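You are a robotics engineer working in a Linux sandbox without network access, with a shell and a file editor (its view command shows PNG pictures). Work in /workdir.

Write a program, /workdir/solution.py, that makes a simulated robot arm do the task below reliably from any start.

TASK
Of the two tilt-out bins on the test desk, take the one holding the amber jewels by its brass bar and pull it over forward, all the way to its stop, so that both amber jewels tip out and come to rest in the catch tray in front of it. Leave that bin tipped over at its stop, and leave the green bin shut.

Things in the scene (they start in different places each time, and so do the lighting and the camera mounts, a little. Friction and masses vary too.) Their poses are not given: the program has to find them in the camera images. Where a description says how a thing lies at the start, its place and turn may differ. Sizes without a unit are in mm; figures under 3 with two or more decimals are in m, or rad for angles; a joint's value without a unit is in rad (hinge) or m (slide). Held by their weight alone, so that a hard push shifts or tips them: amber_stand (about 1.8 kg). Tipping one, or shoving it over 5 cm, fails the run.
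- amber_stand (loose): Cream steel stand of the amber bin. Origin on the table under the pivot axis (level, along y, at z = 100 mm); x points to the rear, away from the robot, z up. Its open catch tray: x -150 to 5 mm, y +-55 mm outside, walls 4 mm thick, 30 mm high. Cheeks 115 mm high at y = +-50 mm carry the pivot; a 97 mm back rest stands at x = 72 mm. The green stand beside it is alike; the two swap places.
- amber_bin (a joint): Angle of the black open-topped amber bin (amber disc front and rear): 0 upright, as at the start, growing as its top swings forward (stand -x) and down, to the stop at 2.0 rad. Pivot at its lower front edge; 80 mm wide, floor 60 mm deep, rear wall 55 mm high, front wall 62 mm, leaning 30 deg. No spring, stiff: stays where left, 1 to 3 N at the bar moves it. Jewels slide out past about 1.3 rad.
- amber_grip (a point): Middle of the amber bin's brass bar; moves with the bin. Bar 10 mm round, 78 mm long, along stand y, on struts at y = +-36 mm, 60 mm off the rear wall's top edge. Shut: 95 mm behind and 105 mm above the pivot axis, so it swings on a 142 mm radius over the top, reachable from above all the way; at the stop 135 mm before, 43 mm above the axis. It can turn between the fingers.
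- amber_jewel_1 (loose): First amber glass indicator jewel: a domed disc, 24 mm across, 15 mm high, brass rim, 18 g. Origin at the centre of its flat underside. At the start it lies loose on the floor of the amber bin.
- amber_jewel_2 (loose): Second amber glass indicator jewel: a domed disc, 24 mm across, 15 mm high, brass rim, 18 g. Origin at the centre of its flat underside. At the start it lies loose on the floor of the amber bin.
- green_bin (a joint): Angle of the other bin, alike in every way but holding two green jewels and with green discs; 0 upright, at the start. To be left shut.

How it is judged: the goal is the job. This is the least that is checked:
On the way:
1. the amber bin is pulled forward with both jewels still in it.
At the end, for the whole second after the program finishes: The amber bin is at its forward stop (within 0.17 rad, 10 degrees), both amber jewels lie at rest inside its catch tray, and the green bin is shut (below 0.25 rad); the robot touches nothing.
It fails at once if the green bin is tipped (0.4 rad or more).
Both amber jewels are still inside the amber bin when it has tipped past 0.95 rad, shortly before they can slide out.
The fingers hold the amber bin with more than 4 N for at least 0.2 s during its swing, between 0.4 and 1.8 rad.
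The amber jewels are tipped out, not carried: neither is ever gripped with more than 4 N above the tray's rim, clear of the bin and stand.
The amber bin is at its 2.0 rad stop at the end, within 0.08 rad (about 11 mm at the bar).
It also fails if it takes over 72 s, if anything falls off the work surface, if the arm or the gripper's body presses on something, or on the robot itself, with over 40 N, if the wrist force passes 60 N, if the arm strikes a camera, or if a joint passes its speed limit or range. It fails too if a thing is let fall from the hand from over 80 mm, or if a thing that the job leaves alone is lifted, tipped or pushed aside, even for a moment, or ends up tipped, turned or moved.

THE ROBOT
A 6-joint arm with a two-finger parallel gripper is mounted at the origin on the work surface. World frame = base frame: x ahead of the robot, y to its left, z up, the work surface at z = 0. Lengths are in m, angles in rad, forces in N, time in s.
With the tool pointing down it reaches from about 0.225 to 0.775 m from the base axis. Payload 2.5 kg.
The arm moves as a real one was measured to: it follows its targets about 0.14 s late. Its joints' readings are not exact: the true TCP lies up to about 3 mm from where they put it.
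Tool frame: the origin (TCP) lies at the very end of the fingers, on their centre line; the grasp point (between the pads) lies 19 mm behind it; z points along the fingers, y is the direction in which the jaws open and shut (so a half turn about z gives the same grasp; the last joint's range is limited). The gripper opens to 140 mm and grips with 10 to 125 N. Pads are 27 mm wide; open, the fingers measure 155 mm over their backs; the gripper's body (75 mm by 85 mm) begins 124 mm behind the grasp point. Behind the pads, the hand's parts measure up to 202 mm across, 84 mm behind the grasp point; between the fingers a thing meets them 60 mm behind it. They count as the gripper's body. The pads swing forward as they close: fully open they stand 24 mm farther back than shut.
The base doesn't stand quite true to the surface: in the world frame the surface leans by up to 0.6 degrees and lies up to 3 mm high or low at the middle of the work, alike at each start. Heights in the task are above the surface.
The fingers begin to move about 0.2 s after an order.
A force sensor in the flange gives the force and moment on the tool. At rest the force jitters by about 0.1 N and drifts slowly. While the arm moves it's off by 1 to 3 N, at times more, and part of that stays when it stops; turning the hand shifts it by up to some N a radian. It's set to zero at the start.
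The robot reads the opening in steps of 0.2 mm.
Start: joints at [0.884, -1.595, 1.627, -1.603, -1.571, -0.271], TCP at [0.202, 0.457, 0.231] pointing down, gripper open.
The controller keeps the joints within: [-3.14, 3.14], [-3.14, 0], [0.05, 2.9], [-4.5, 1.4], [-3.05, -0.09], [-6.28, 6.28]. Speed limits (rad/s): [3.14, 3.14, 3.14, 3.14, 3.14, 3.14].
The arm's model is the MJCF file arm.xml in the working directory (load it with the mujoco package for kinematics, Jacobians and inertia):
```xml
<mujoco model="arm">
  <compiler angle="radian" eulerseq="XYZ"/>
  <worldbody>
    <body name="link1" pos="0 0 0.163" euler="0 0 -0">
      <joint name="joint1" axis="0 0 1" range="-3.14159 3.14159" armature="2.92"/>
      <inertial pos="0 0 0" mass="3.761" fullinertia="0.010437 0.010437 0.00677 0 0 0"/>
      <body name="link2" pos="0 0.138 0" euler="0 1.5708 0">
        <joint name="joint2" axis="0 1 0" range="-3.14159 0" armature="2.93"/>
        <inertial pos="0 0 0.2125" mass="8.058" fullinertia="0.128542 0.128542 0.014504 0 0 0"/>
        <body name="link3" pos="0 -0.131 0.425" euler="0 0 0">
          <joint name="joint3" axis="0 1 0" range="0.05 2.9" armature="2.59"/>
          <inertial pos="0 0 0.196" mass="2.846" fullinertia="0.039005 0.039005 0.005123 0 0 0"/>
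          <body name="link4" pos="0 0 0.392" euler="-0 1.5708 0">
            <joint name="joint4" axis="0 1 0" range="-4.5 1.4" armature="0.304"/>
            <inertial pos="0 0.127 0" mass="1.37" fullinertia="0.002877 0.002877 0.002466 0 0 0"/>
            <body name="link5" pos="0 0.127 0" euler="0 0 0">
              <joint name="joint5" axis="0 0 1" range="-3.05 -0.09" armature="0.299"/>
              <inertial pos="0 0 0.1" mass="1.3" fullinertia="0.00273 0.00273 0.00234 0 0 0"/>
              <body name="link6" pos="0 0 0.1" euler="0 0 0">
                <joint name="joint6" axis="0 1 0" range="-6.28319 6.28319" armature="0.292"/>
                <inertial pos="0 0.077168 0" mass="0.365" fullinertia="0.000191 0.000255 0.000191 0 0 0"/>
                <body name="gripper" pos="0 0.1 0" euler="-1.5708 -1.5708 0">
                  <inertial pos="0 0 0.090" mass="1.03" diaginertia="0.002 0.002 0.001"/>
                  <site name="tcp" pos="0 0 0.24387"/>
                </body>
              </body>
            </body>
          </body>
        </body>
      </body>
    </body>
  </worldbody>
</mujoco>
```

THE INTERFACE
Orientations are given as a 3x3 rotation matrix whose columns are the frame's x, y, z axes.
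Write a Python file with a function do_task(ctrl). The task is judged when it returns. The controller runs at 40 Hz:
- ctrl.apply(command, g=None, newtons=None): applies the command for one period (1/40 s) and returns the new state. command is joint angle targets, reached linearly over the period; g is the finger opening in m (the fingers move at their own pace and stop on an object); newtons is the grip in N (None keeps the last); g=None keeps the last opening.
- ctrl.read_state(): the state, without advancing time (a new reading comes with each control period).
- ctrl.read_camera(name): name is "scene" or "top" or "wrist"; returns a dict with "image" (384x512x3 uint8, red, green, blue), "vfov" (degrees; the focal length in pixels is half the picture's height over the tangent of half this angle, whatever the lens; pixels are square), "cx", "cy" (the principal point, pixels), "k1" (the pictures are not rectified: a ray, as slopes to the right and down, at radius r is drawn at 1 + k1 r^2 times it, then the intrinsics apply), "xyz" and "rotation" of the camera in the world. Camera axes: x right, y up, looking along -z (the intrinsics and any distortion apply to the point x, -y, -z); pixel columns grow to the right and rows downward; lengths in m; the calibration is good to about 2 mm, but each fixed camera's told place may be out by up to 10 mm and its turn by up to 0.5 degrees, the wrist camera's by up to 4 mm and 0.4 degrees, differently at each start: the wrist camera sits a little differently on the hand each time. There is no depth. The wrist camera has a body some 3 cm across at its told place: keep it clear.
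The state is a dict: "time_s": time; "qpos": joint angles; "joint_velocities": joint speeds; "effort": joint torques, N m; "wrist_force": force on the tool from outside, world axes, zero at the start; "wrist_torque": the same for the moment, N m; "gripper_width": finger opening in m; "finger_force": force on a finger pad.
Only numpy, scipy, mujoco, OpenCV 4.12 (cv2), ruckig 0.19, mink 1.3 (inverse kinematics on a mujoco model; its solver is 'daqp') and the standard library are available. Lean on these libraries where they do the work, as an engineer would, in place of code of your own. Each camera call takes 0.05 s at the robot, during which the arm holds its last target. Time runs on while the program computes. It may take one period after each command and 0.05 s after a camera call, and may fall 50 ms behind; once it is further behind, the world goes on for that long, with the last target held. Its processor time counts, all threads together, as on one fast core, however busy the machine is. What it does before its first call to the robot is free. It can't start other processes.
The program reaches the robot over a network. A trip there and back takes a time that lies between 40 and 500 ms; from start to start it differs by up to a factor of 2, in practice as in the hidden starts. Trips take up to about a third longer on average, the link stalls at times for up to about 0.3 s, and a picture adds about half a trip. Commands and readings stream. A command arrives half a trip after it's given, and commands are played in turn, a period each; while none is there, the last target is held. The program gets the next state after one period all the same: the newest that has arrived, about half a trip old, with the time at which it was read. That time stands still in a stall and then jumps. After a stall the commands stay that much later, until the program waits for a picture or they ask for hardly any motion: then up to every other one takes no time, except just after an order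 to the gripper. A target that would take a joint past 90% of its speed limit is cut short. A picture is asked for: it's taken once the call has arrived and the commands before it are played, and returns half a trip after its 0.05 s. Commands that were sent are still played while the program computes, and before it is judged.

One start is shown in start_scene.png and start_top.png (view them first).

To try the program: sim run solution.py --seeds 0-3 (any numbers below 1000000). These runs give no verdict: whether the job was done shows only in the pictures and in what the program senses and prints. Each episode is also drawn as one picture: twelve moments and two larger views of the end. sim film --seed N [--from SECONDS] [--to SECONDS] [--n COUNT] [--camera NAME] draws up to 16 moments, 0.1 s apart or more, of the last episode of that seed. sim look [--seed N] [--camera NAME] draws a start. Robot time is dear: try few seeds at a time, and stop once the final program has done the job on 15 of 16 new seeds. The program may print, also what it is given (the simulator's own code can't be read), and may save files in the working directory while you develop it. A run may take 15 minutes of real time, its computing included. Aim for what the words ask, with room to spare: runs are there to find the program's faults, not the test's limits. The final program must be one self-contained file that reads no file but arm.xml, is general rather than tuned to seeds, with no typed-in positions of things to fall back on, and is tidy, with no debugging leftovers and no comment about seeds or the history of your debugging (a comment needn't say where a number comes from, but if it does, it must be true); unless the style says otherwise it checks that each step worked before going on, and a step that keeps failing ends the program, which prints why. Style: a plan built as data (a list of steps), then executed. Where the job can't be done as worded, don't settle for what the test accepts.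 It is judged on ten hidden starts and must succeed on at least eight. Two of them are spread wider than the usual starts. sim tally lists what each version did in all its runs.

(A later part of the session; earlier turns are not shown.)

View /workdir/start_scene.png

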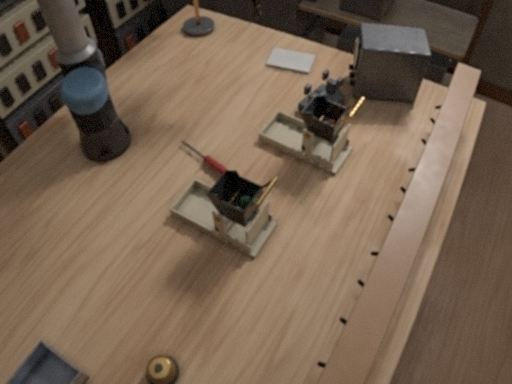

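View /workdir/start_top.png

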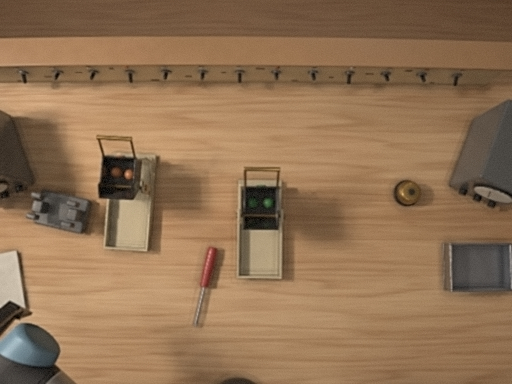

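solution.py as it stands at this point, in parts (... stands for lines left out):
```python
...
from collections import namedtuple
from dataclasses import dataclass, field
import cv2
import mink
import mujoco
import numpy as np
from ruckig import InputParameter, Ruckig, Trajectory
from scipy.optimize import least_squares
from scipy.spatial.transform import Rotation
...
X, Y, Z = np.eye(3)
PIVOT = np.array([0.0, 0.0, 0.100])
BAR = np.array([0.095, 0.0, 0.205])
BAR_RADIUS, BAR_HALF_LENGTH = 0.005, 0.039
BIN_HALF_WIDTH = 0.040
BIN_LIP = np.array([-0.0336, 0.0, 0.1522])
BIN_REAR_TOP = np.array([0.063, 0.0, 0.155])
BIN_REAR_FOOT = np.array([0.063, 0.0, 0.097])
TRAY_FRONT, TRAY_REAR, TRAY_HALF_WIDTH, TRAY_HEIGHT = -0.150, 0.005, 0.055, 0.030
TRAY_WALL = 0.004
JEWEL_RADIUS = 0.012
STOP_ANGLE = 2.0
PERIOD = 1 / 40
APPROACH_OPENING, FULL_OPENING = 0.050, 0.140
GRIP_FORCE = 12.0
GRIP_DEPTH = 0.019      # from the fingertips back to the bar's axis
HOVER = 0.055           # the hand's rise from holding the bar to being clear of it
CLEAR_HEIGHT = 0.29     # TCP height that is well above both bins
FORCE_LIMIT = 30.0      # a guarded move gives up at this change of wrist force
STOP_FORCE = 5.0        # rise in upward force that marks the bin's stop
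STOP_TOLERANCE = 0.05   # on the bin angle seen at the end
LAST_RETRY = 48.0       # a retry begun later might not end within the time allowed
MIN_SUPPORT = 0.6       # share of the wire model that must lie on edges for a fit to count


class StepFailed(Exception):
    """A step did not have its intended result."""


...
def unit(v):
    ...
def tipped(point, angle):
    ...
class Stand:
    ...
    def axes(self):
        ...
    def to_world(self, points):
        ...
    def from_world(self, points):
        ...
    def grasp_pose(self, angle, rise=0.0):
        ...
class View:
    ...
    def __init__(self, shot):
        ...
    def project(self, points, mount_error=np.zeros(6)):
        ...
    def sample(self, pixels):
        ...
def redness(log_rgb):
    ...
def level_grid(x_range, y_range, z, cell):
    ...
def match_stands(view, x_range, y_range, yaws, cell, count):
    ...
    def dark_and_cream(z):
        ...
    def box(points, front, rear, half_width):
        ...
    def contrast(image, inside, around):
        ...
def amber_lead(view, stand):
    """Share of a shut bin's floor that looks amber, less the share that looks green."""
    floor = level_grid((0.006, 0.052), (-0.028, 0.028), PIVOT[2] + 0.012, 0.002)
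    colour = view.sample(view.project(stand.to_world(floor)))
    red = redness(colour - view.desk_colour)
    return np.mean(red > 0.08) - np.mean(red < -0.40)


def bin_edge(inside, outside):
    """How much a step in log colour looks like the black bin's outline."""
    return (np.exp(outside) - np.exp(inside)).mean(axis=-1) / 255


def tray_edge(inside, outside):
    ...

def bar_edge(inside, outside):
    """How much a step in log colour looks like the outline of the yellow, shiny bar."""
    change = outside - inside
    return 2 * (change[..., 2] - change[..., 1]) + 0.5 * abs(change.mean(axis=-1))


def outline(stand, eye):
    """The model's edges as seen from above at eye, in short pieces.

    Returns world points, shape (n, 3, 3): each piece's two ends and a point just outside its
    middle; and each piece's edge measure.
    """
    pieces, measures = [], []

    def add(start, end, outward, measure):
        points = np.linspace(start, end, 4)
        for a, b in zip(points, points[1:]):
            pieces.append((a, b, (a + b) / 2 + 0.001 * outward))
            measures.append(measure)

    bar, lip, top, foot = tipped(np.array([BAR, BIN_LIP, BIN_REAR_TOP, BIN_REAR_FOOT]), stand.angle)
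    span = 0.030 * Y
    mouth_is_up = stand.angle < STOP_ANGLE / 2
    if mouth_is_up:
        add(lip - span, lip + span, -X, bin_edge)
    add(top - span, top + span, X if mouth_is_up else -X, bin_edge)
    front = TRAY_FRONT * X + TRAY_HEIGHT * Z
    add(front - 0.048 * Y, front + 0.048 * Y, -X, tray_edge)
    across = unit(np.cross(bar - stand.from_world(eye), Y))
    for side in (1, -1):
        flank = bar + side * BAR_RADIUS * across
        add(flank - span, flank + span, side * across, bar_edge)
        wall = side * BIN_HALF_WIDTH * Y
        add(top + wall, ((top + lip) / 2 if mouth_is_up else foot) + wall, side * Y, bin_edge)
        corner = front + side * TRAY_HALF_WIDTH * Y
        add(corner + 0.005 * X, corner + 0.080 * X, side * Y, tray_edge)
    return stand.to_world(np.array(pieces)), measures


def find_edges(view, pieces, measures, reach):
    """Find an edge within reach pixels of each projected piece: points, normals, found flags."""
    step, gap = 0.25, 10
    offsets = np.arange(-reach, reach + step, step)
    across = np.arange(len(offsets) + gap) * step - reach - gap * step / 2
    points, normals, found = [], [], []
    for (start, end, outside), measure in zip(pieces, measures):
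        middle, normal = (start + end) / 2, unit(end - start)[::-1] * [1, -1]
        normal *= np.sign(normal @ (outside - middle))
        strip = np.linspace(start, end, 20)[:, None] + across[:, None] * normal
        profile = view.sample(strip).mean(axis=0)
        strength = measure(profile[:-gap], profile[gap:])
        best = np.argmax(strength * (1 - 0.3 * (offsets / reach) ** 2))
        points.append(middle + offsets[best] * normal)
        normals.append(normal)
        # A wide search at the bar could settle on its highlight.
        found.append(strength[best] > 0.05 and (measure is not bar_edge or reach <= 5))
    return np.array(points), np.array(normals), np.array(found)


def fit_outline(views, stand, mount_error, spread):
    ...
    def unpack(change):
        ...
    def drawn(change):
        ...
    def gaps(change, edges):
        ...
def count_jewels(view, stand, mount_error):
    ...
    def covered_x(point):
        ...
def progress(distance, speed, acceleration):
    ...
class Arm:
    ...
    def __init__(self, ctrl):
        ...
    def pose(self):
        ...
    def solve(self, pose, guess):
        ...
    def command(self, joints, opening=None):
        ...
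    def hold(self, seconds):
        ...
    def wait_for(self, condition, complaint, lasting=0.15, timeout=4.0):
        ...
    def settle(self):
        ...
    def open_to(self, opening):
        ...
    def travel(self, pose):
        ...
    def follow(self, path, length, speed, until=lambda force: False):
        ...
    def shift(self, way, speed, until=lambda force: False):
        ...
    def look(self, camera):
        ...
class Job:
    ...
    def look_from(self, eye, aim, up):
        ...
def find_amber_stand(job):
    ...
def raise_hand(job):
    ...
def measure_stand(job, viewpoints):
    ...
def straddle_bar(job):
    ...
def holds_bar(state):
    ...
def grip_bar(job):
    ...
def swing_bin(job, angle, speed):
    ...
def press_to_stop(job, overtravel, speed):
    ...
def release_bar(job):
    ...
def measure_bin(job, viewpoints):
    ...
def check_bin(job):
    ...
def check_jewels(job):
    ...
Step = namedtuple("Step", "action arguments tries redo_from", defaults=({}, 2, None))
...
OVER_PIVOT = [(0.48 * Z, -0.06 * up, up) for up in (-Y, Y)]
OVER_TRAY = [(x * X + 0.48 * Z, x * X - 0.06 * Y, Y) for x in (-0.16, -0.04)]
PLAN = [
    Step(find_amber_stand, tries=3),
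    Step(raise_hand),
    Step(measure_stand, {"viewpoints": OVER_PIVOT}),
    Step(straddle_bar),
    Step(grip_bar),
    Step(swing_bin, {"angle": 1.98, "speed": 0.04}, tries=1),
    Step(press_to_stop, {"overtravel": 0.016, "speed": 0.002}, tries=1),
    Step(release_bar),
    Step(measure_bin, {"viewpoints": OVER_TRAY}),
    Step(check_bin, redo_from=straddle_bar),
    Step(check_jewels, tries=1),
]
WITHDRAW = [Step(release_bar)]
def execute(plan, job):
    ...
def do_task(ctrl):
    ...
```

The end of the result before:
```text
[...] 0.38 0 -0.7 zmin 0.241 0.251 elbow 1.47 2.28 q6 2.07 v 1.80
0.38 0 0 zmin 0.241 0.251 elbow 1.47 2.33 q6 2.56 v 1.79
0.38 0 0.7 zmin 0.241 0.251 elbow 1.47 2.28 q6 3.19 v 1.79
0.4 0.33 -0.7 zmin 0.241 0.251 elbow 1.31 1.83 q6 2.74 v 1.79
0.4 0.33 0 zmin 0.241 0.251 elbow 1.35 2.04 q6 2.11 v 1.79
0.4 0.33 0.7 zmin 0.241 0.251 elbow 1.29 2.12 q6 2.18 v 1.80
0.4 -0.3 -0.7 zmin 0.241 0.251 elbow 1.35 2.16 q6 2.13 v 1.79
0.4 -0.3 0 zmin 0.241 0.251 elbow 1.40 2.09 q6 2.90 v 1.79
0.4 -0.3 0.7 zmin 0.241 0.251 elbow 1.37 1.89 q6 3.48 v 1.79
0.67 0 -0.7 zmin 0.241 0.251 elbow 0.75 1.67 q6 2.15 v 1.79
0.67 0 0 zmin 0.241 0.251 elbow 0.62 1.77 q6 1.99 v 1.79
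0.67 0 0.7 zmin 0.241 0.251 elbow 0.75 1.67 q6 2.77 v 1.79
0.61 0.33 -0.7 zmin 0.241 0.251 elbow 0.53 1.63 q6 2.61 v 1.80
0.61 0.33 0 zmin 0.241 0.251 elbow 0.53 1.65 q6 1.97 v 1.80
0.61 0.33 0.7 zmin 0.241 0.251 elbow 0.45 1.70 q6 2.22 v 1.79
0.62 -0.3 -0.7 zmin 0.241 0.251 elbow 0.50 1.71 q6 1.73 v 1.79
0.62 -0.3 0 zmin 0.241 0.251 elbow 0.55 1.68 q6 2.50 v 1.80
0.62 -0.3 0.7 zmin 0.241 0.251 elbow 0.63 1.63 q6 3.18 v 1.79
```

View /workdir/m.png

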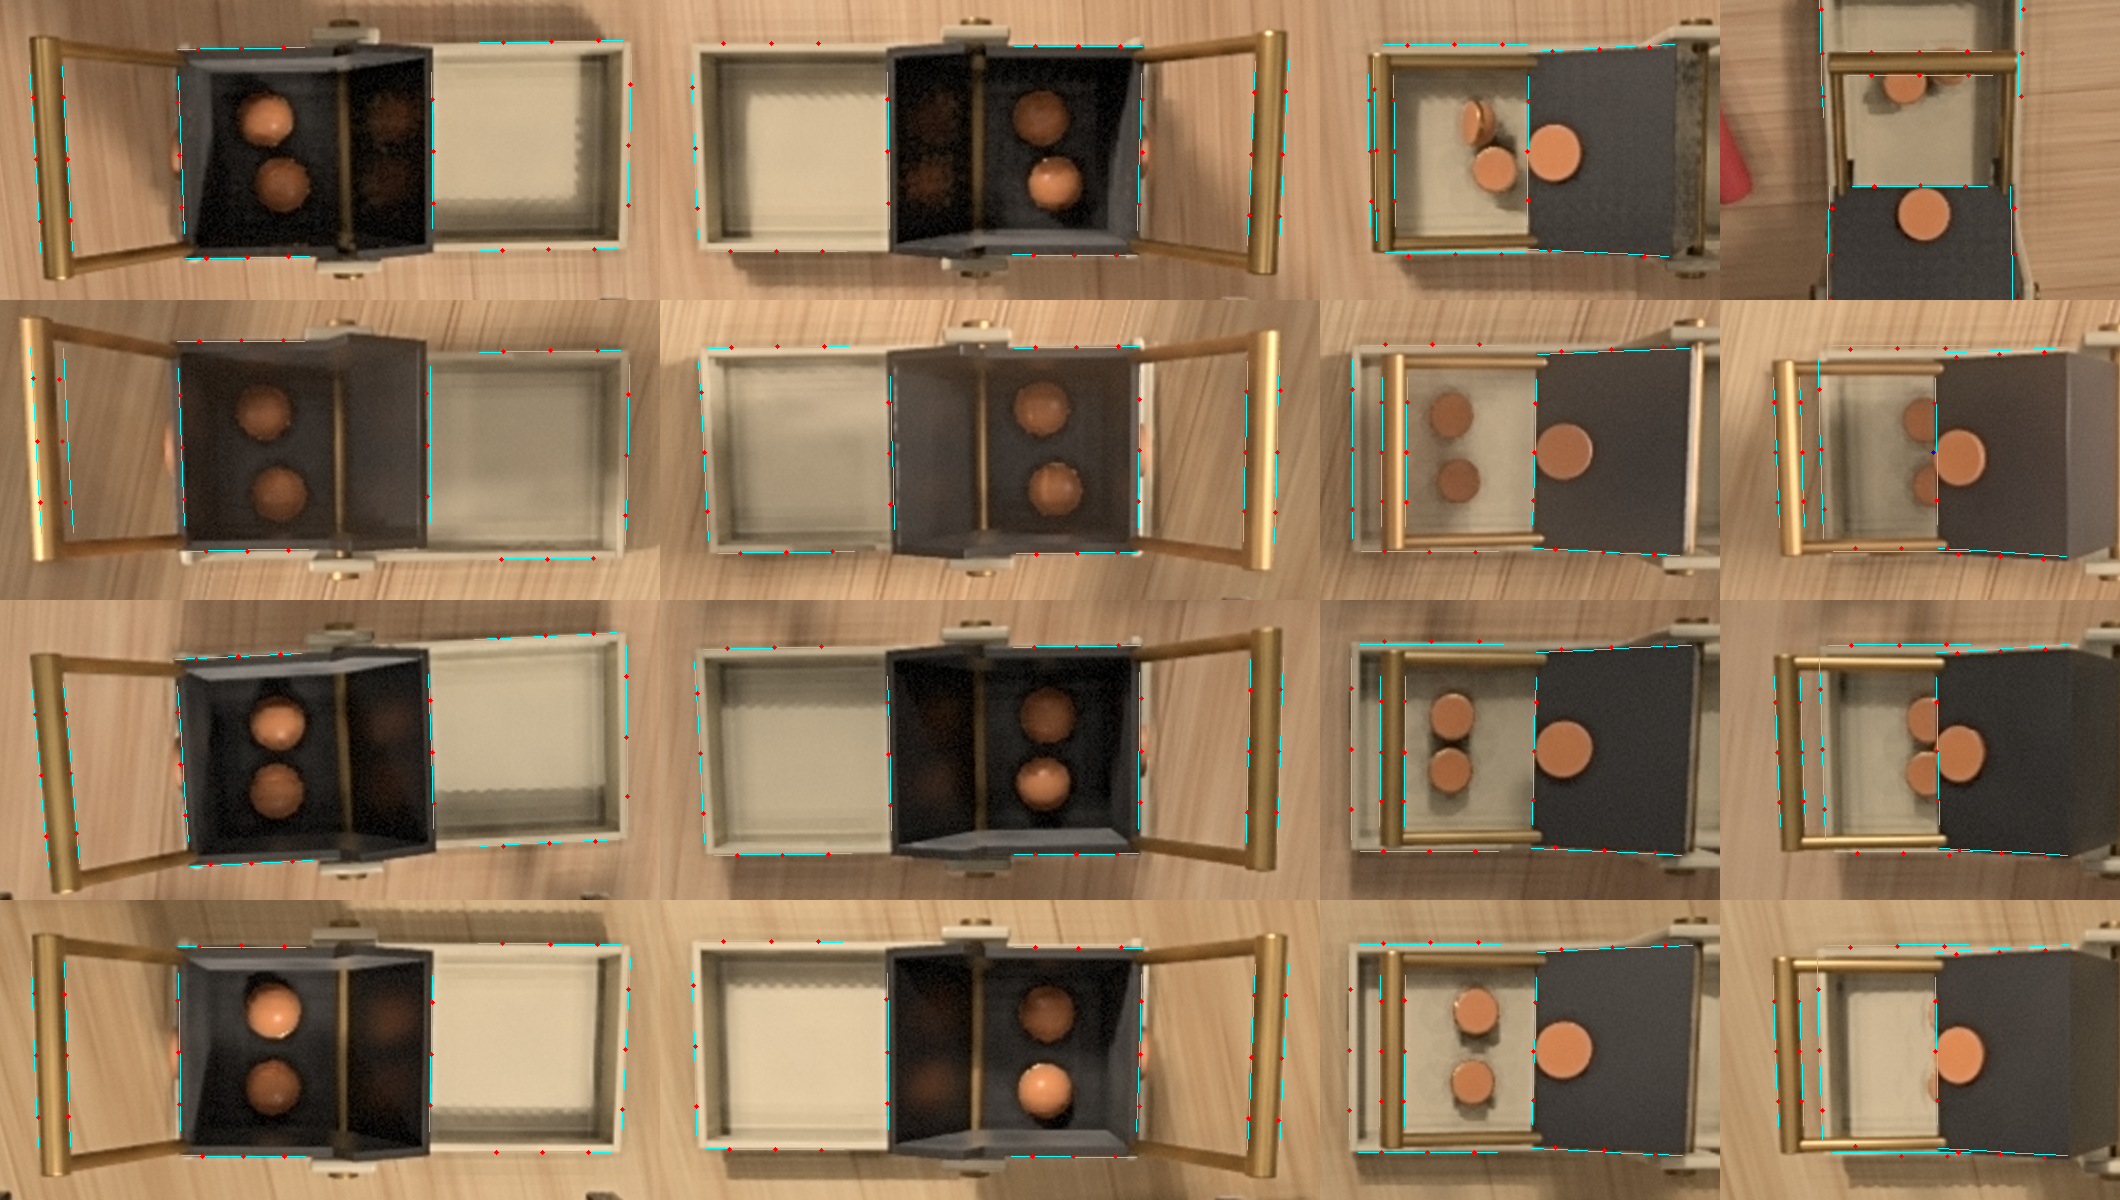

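```bash
cd /workdir; python - <<'E'
s=open('solution.py').read()
s=s.replace(" + 0.5 * abs(change.mean(axis=-1))","").replace("the outline of the yellow, shiny bar","the yellow bar against a less yellow ground")
s=s.replace("""        # A wide search at the bar could settle on its highlight.
        found.append(strength[best] > 0.05 and (measure is not bar_edge or reach <= 5))
""","        found.append(strength[best] > 0.05)\n")
open('solution.py','w').write(s)
E
python dev/t2.py dev/log_*.pkl
```

View /workdir/m.png

```text
dev/log_16384.pkl [0.4598 0.0821 0.0013] coarse err [0.0038 0.0021] -0.002 [ 0.0004  0.002  -0.001   0.0015  0.0003  0.0001] lead 0.43 sup 1.00 0.83 ang 1.998 1.996 [ 0.0036 -0.0019 -0.0006] [2, 1]
dev/log_42022.pkl [ 0.5787 -0.2342 -0.0013] coarse err [ 0.0107 -0.0182] 0.013 [ 0.0007  0.0026  0.002   0.0008 -0.0066 -0.0003] lead 0.39 sup 0.89 0.71 ang 2.006 2.006 [ 0.0001 -0.0015  0.    ] [2, 2]
dev/log_81450.pkl [0.559  0.2821 0.0002] coarse err [-0.001   0.0061] 0.012 [ 0.0028  0.0026 -0.0001  0.0002  0.0038  0.0001] lead 0.44 sup 1.00 1.00 ang 2.014 2.014 [ 0.0016 -0.001   0.0003] [2, 2]
dev/log_84187.pkl [0.4777 0.17   0.0016] coarse err [0.0017 0.006 ] -0.008 [ 0.0009  0.0021 -0.0012  0.0041  0.0028  0.0003] lead 0.42 sup 1.00 0.79 ang 2.011 2.011 [ 0.0013 -0.0001  0.0001] [2, 0]
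```

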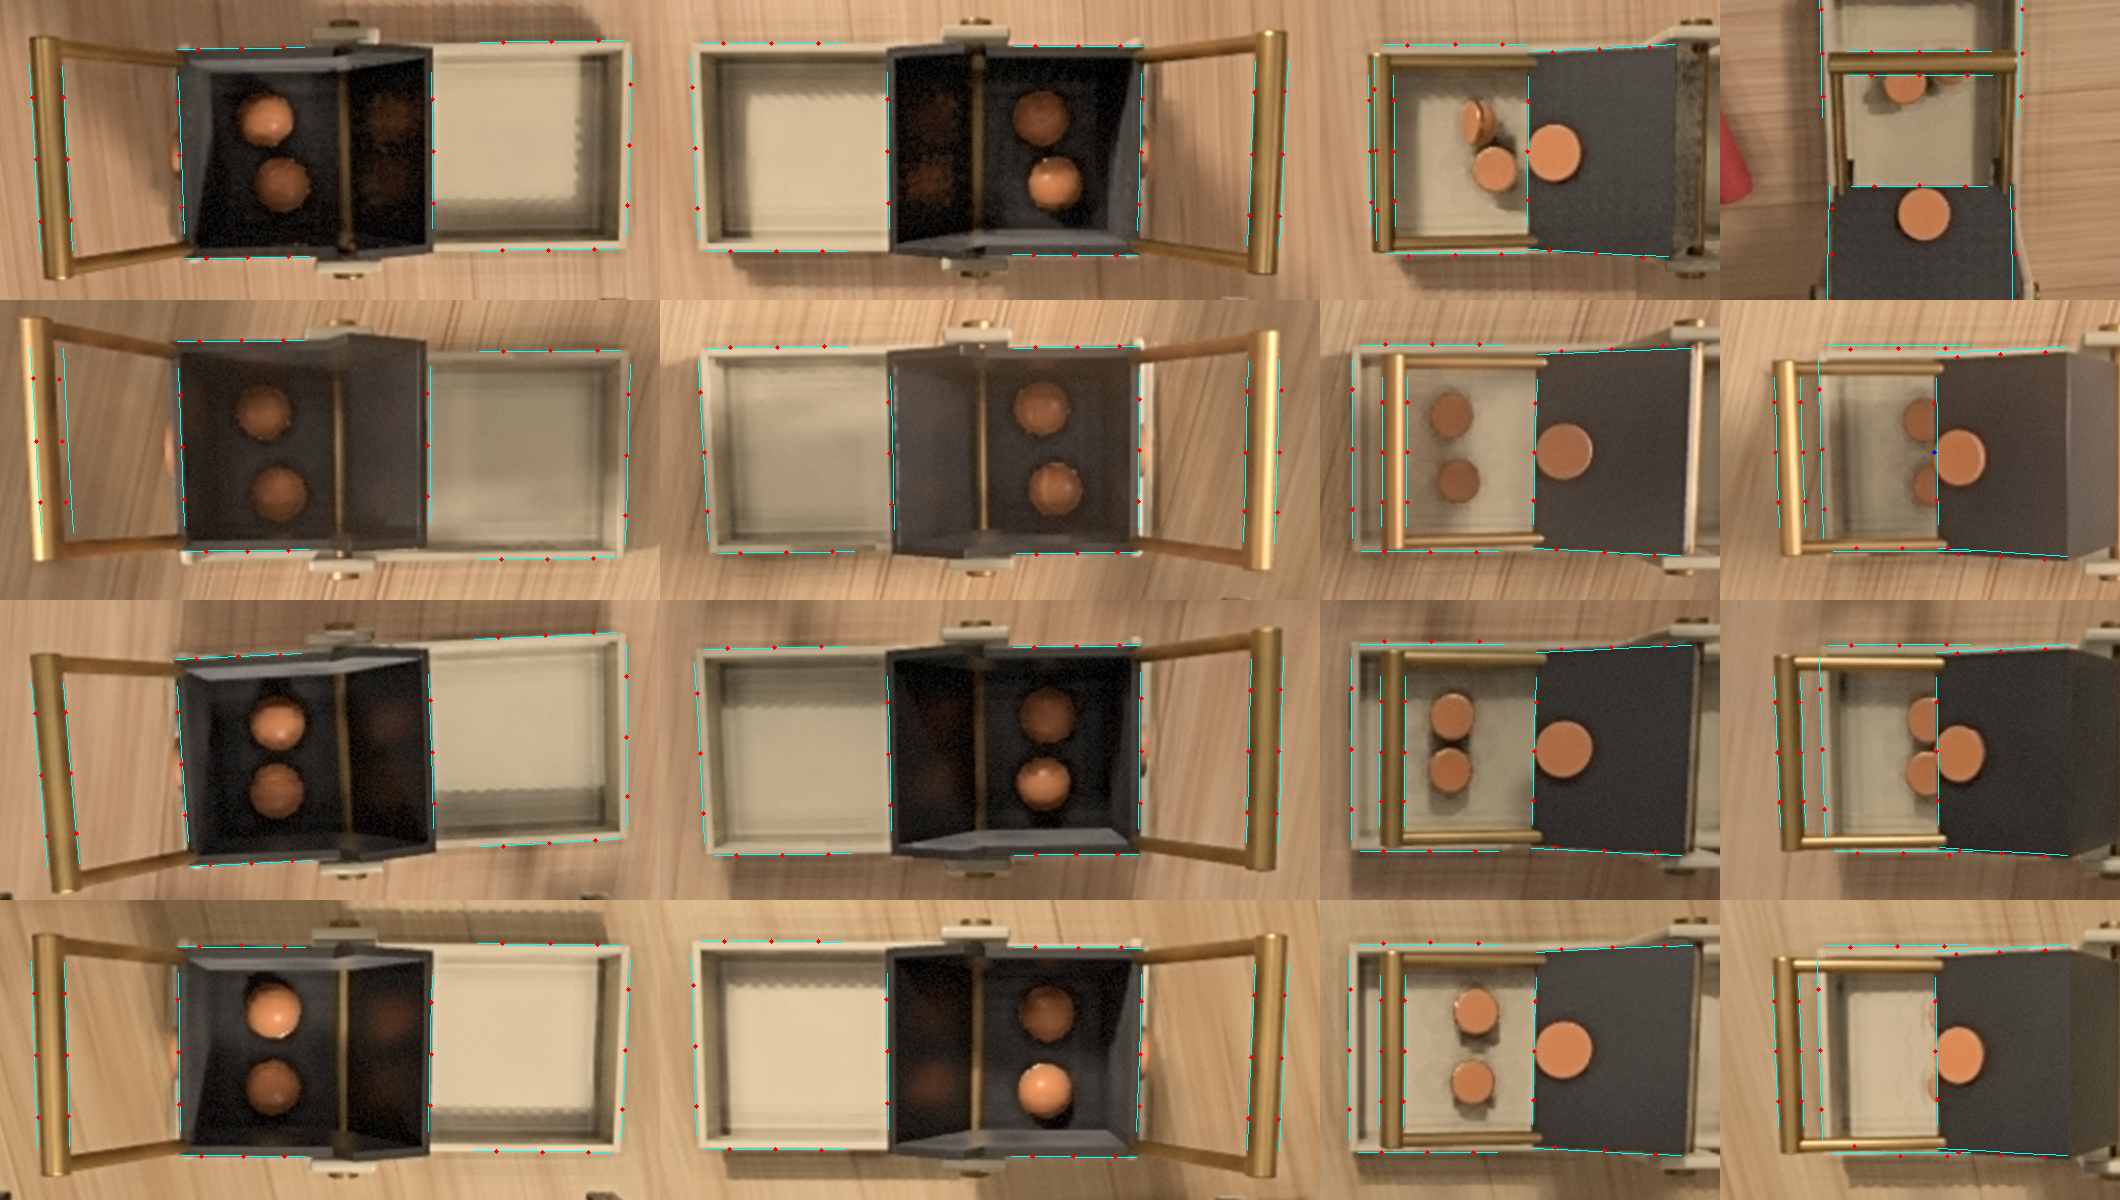

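```bash
cd /workdir; python - <<'E'
s=open('solution.py').read()
def between(a,b,new):
    global s
    i=s.index(a); j=s.index(b,i); s=s[:i]+new+s[j:]
between("def bin_edge","def outline",'''# Edge measures. Each scores candidate places for a line of the model, given colour(d): the log
# colour d millimetres outside each candidate.

def bin_edge(colour):
    """The black bin against a brighter ground."""
    return (np.exp(colour(1)) - np.exp(colour(-1))).mean(axis=-1) / 255


def tray_edge(colour):
    """The cream tray's rim against the redder desk."""
    return 2 * redness(colour(1.3) - colour(-1.3))


def bar_axis(colour):
    """Both flanks of the yellow bar at once, as its highlight can pass for a single flank."""
    radius = 1000 * BAR_RADIUS
    steps = np.array([colour(side * (radius + 1)) - colour(side * (radius - 1)) for side in (1, -1)])
    return 2 * np.sqrt((steps[..., 2] - steps[..., 1]).clip(0).prod(axis=0))


''')
s=s.replace("a point just outside its","a point 1 mm outside its")
between("    across = unit(np.cross(bar","        wall = side",'''    add(bar - span, bar + span, unit(np.cross(bar - stand.from_world(eye), Y)), bar_axis)
    for side in (1, -1):
''')
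between("    step, gap = 0.25","        best = np",'''    offsets = np.linspace(-reach, reach, 8 * reach + 1)
    points, normals, found = [], [], []
    for (start, end, outside), measure in zip(pieces, measures):
        middle, normal = (start + end) / 2, unit(end - start)[::-1] * [1, -1]
        millimetre = normal * (normal @ (outside - middle))
        strip = np.linspace(start, end, 20)[:, None] + offsets[:, None] * normal
        strength = measure(lambda d: view.sample(strip + d * millimetre).mean(axis=0))
''')
open('solution.py','w').write(s)
E
python dev/t2.py dev/log_*.pkl
```

View /workdir/m.png

```text
dev/log_16384.pkl [0.4598 0.0821 0.0013] coarse err [0.0038 0.0021] -0.002 [ 0.0003  0.002  -0.001   0.0016  0.0002  0.    ] lead 0.43 sup 1.00 0.90 ang 1.999 1.998 [ 0.0037 -0.0019 -0.0007] [2, 1]
dev/log_42022.pkl [ 0.5796 -0.2338 -0.    ] coarse err [ 0.0116 -0.0178] 0.012 [ 0.0045  0.003   0.0002  0.0009  0.0006 -0.0001] lead 0.39 sup 0.96 0.67 ang 2.003 2.002 [ 0.0001 -0.0014 -0.0024] [2, 2]
dev/log_81450.pkl [0.5589 0.2821 0.0001] coarse err [-0.0011  0.0061] 0.012 [0.0026 0.0026 0.0001 0.0002 0.0034 0.0001] lead 0.44 sup 1.00 1.00 ang 2.012 2.012 [ 0.0016 -0.0011  0.0005] [2, 2]
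dev/log_84187.pkl [0.4776 0.17   0.0015] coarse err [0.0016 0.006 ] -0.008 [ 0.0008  0.0022 -0.0012  0.0039  0.0026  0.0003] lead 0.42 sup 1.00 0.71 ang 2.012 2.011 [0.0014 0.0001 0.0002] [2, 0]
```

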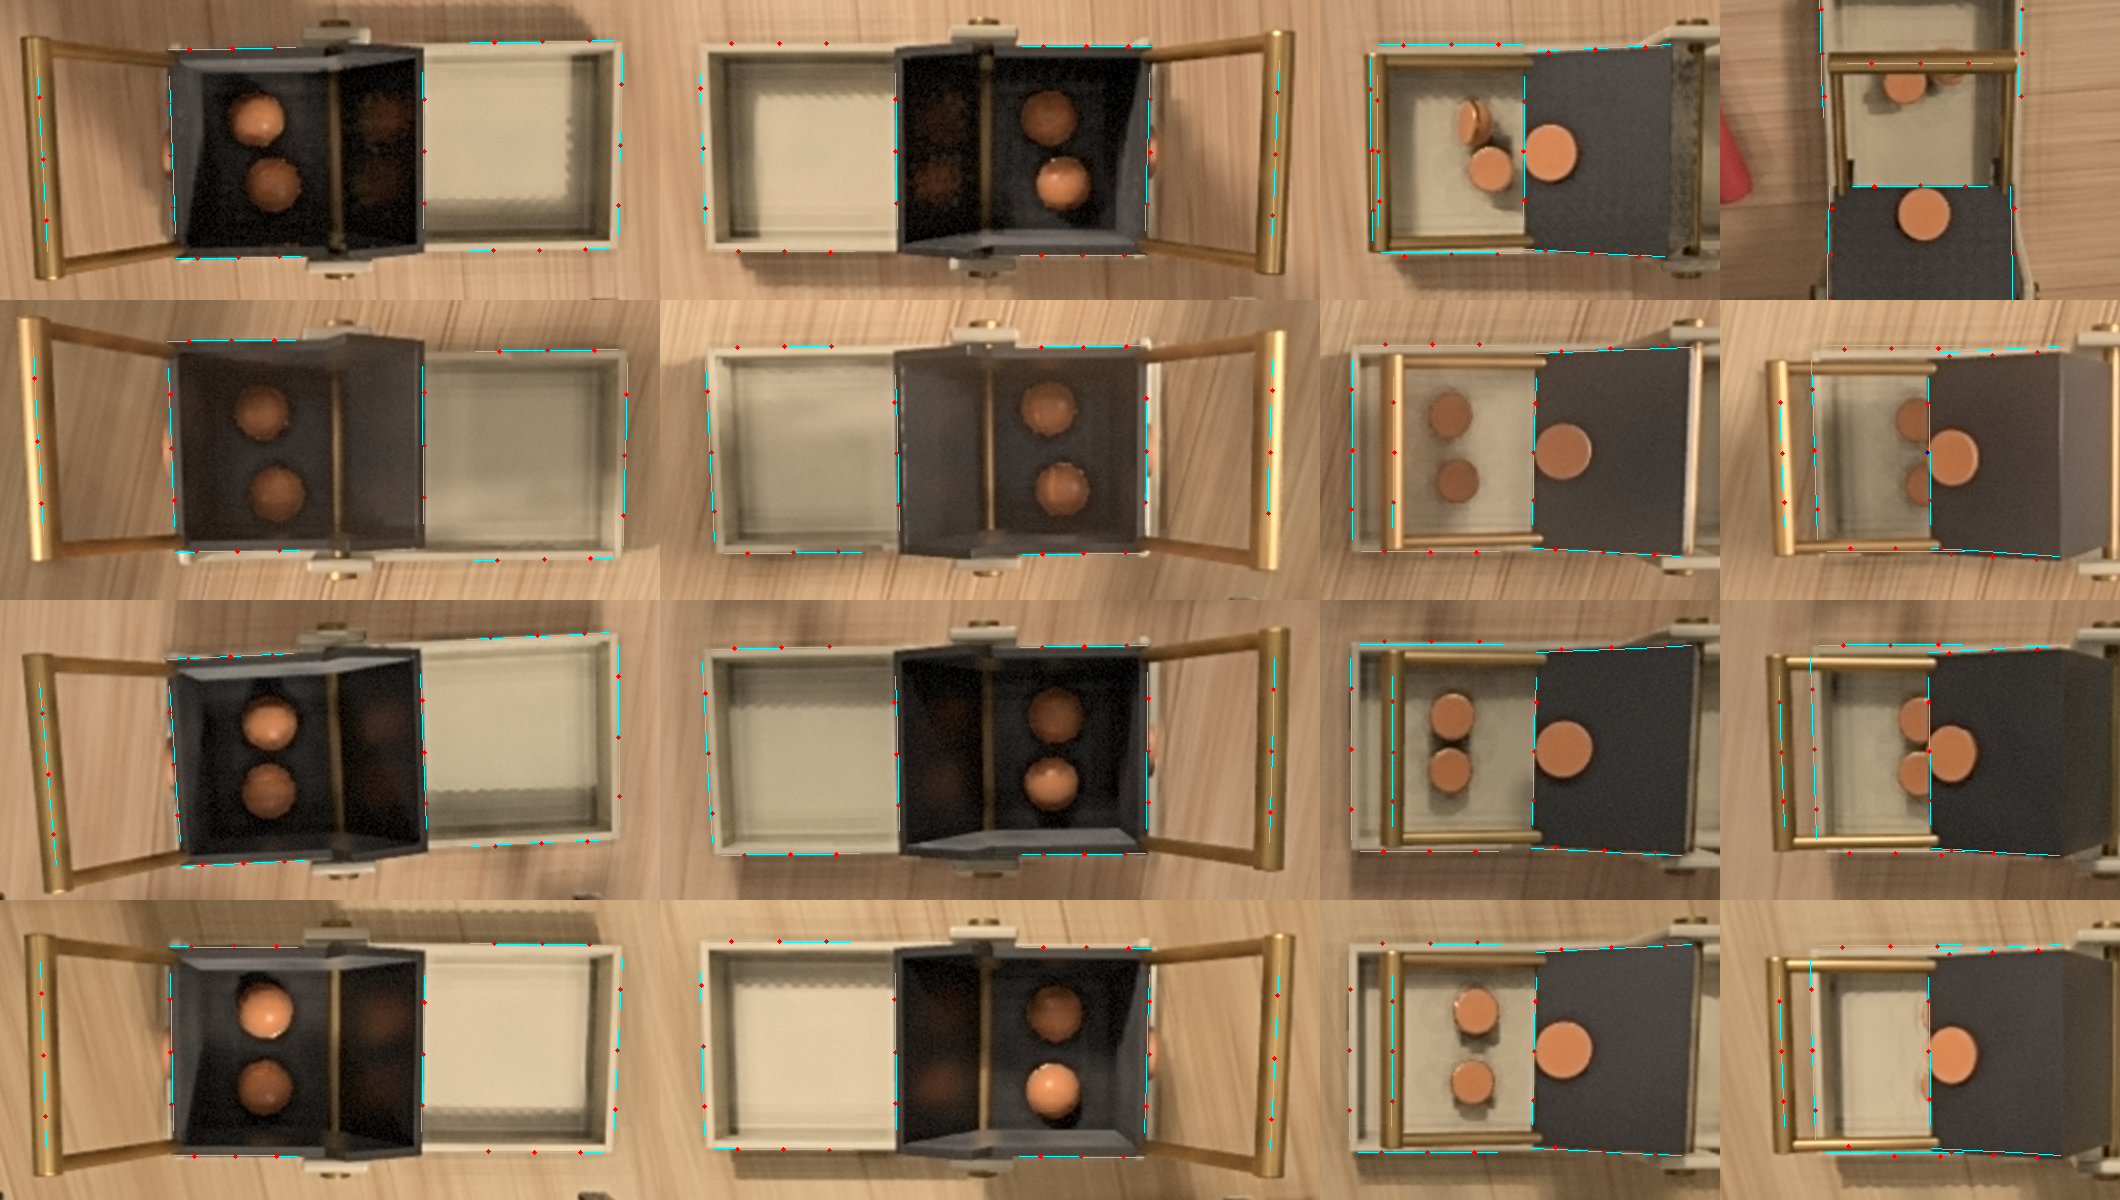

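```bash
cd /workdir; sed -i 's/MIN_SUPPORT = 0.6 /MIN_SUPPORT = 0.5 /' solution.py; grep -n "DEV\|seed" solution.py; sed -n '18,45p;/- steps$/,$p' solution.py; sim run solution.py --seeds 100-103
```

```text
cv2.setNumThreads(1)

# Stand frame: origin on the table under the pivot, x to the rear, z up.
# Points on the bin are given for the shut bin.
X, Y, Z = np.eye(3)
PIVOT = np.array([0.0, 0.0, 0.100])
BAR = np.array([0.095, 0.0, 0.205])
BAR_RADIUS, BAR_HALF_LENGTH = 0.005, 0.039
BIN_HALF_WIDTH = 0.040
BIN_LIP = np.array([-0.0336, 0.0, 0.1522])
BIN_REAR_TOP = np.array([0.063, 0.0, 0.155])
BIN_REAR_FOOT = np.array([0.063, 0.0, 0.097])
TRAY_FRONT, TRAY_REAR, TRAY_HALF_WIDTH, TRAY_HEIGHT = -0.150, 0.005, 0.055, 0.030
TRAY_WALL = 0.004
JEWEL_RADIUS = 0.012
STOP_ANGLE = 2.0

PERIOD = 1 / 40
APPROACH_OPENING, FULL_OPENING = 0.050, 0.140
GRIP_FORCE = 12.0
GRIP_DEPTH = 0.019      # from the fingertips back to the bar's axis
HOVER = 0.055           # the hand's rise from holding the bar to being clear of it
CLEAR_HEIGHT = 0.29     # TCP height that is well above both bins
FORCE_LIMIT = 30.0      # a guarded move gives up at this change of wrist force
STOP_FORCE = 5.0        # rise in upward force that marks the bin's stop
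STOP_TOLERANCE = 0.05   # on the bin angle seen at the end
LAST_RETRY = 48.0       # a retry begun later might not end within the time allowed
MIN_SUPPORT = 0.5       # share of the wire model that must lie on edges for a fit to count
# ---------------------------------------------------------------- steps

@dataclass
class Job:
    """What the steps know and pass on."""
    arm: Arm
    stand: Stand = None
    mount: tuple = None     # the wrist camera's told place and axes in the tool frame
    mount_error: np.ndarray = field(default_factory=lambda: np.zeros(6))
    views: list = None      # wrist views of the tipped bin

    def look_from(self, eye, aim, up):
        """Take a wrist picture from eye towards aim, both in the stand frame like up."""
        back = unit(np.subtract(eye, aim))
        right = unit(np.cross(up, back))
        camera_axes = self.stand.axes @ np.column_stack([right, np.cross(back, right), back])
        place, axes = self.mount
        tool_axes = camera_axes @ axes.T
        self.arm.travel((self.stand.to_world(np.array(eye)) - tool_axes @ place, tool_axes))
        return self.arm.look("wrist")


def find_amber_stand(job):
    view = job.arm.look("top")
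    stands = match_stands(view, (0.30, 0.78), (-0.50, 0.50), np.radians(np.arange(-72, 73, 4)), 0.004, 3)
    leads = [amber_lead(view, stand) for stand in stands]
    if max(leads, default=0) < 0.04:
        raise StepFailed(f"{len(stands)} stands seen, none with amber jewels")
    job.stand = stands[np.argmax(leads)]


def raise_hand(job):
    """Rise above the bins, and note there how the wrist camera sits on the hand."""
    position, axes = job.arm.pose()
    position[2] = CLEAR_HEIGHT
    job.arm.travel((position, axes))
    view = job.arm.look("wrist")
    job.mount = axes.T @ (view.eye - position), axes.T @ view.axes


def measure_stand(job, viewpoints):
    """Refine the stand's pose. Views with the hand turned tell it apart from the mount error."""
    views = []
    for viewpoint in viewpoints:
        views.append(job.look_from(*viewpoint))
        if len(views) == 1:
            x, y, _ = job.stand.origin
            near = match_stands(views[0], (x - 0.04, x + 0.04), (y - 0.04, y + 0.04),
                                job.stand.yaw + np.radians(np.arange(-10, 11)), 0.002, 1)
            if not near or amber_lead(views[0], near[0]) < 0.04:
                raise StepFailed("no bin with amber jewels under the wrist camera")
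            job.stand = near[0]
    spread = np.r_[0.01, 0.01, 0.003, 0.05, 0.0, [0.003] * 3, [0.005] * 3]
    stand, mount_error, support = fit_outline(views, job.stand, np.zeros(6), spread)
    if support < MIN_SUPPORT:
        raise StepFailed(f"only {support:.0%} of the stand's outline was found")
    job.stand, job.mount_error = stand, mount_error


def straddle_bar(job):
    job.arm.command(job.arm.target, APPROACH_OPENING)
    job.arm.travel(job.stand.grasp_pose(job.stand.angle, HOVER))
    job.arm.open_to(APPROACH_OPENING)
    job.arm.shift(-HOVER * Z, 0.05)


def holds_bar(state):
    return abs(state["gripper_width"] - 2 * BAR_RADIUS) < 0.004 and state["finger_force"] > GRIP_FORCE / 3


def grip_bar(job):
    """Close the last few millimetres slowly, so as not to jolt the stand."""
    job.arm.open_to(4 * BAR_RADIUS)
    for opening in np.linspace(4 * BAR_RADIUS, 0.0, round(1.5 / PERIOD)):
        job.arm.command(job.arm.target, opening)
    job.arm.wait_for(holds_bar, "the fingers did not close on the bar", lasting=0.3)


def swing_bin(job, angle, speed):
    start, sweep = job.stand.angle, angle - job.stand.angle
    job.arm.follow(lambda f: job.stand.grasp_pose(start + f * sweep),
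                   abs(sweep) * np.linalg.norm(BAR - PIVOT), speed)
    job.arm.wait_for(holds_bar, "the bar slipped from the fingers", timeout=1.0)
    job.stand.angle = angle


def press_to_stop(job, overtravel, speed):
    """Creep on until the stop is felt; the overtravel allows for the bar's creep on the pads."""
    goal, _ = job.stand.grasp_pose(STOP_ANGLE, -overtravel)
    if not job.arm.shift(goal - job.arm.pose()[0], speed, until=lambda force: force[2] > STOP_FORCE):
        raise StepFailed("the bin's stop was not felt")
    job.stand.angle = STOP_ANGLE


def release_bar(job):
    job.arm.open_to(APPROACH_OPENING)
    job.arm.shift((CLEAR_HEIGHT - job.arm.pose()[0][2]) * Z, 0.15)
    job.arm.open_to(FULL_OPENING)


def measure_bin(job, viewpoints):
    job.views = [job.look_from(*viewpoint) for viewpoint in viewpoints]
    spread = np.r_[0.003, 0.003, 0.001, 0.02, 0.1, np.zeros(6)]
    stand, _, support = fit_outline(job.views, job.stand, job.mount_error, spread)
    if support < MIN_SUPPORT:
        raise StepFailed(f"only {support:.0%} of the tipped bin's outline was found")
    job.stand = stand


def check_bin(job):
    if job.stand.angle < STOP_ANGLE - STOP_TOLERANCE:
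        raise StepFailed(f"the bin is at {job.stand.angle:.2f} rad, short of its stop")


def check_jewels(job):
    seen = max(count_jewels(view, job.stand, job.mount_error) for view in job.views)
    if seen < 2:
        raise StepFailed(f"{seen} of 2 jewels seen in the tray (the bin hides its rear part)")


# ---------------------------------------------------------------- plan

# After a failure the plan resumes at the action redo_from, or else at the step itself.
Step = namedtuple("Step", "action arguments tries redo_from", defaults=({}, 2, None))

# Wrist camera viewpoints in the stand frame: eye, aim, the picture's up. Aiming beside the stand
# puts it in the upper half of the picture, clear of the fingers.
OVER_PIVOT = [(0.48 * Z, -0.06 * up, up) for up in (-Y, Y)]
OVER_TRAY = [(x * X + 0.48 * Z, x * X - 0.06 * Y, Y) for x in (-0.16, -0.04)]

PLAN = [
    Step(find_amber_stand, tries=3),
    Step(raise_hand),
    Step(measure_stand, {"viewpoints": OVER_PIVOT}),
    Step(straddle_bar),
    Step(grip_bar),
    Step(swing_bin, {"angle": 1.98, "speed": 0.04}, tries=1),
    Step(press_to_stop, {"overtravel": 0.016, "speed": 0.002}, tries=1),
    Step(release_bar),
    Step(measure_bin, {"viewpoints": OVER_TRAY}),
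    Step(check_bin, redo_from=straddle_bar),
    Step(check_jewels, tries=1),
]
WITHDRAW = [Step(release_bar)]


def execute(plan, job):
    """Run a plan; returns whether all of its steps worked."""
    actions = [step.action for step in plan]
    failures = [0] * len(plan)
    index = 0
    while index < len(plan):
        step = plan[index]
        try:
            step.action(job, **step.arguments)
            index += 1
        except StepFailed as failure:
            failures[index] += 1
            print(f"{step.action.__name__} failed (try {failures[index]} of {step.tries}): {failure}")
            if failures[index] == step.tries or job.arm.state["time_s"] > LAST_RETRY:
                return False
            index = actions.index(step.redo_from or step.action)
    return True


def do_task(ctrl):
    job = Job(Arm(ctrl))
    if execute(PLAN, job):
        print(f"Done: the amber bin is seen at {job.stand.angle:.2f} rad, both jewels in its tray.")
        return
    print("Giving up.")
    if job.arm.state["gripper_width"] < FULL_OPENING / 2:
        execute(WITHDRAW, job)
seed 100: ran (44.33 s, 0.47 s of it while the program computed)
  peaks (forces smoothed over 0.04 s; joint_speed as a share of its limit): {'wrist_N': 14.5, 'joint_speed': 0.57}
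  printed:
    Done: the amber bin is seen at 2.01 rad, both jewels in its tray.
seed 101: ran (42.44 s, 0.49 s of it while the program computed)
  peaks (forces smoothed over 0.04 s; joint_speed as a share of its limit): {'wrist_N': 17.19, 'joint_speed': 0.57}
  printed:
    Done: the amber bin is seen at 2.01 rad, both jewels in its tray.
seed 102: ran (39.99 s, 0.44 s of it while the program computed)
  peaks (forces smoothed over 0.04 s; joint_speed as a share of its limit): {'wrist_N': 16.74, 'joint_speed': 0.56}
  printed:
    Done: the amber bin is seen at 2.01 rad, both jewels in its tray.
seed 103: ran (39.96 s, 0.43 s of it while the program computed)
  peaks (forces smoothed over 0.04 s; joint_speed as a share of its limit): {'wrist_N': 14.62, 'joint_speed': 0.57}
  printed:
    Done: the amber bin is seen at 2.00 rad, both jewels in its tray.
seed 100 drawn, picture: /workdir/pics/film_9_100.png
seed 101 drawn, picture: /workdir/pics/film_9_101.png
seed 102 drawn, picture: /workdir/pics/film_9_102.png
seed 103 drawn, picture: /workdir/pics/film_9_103.png
4 run
```

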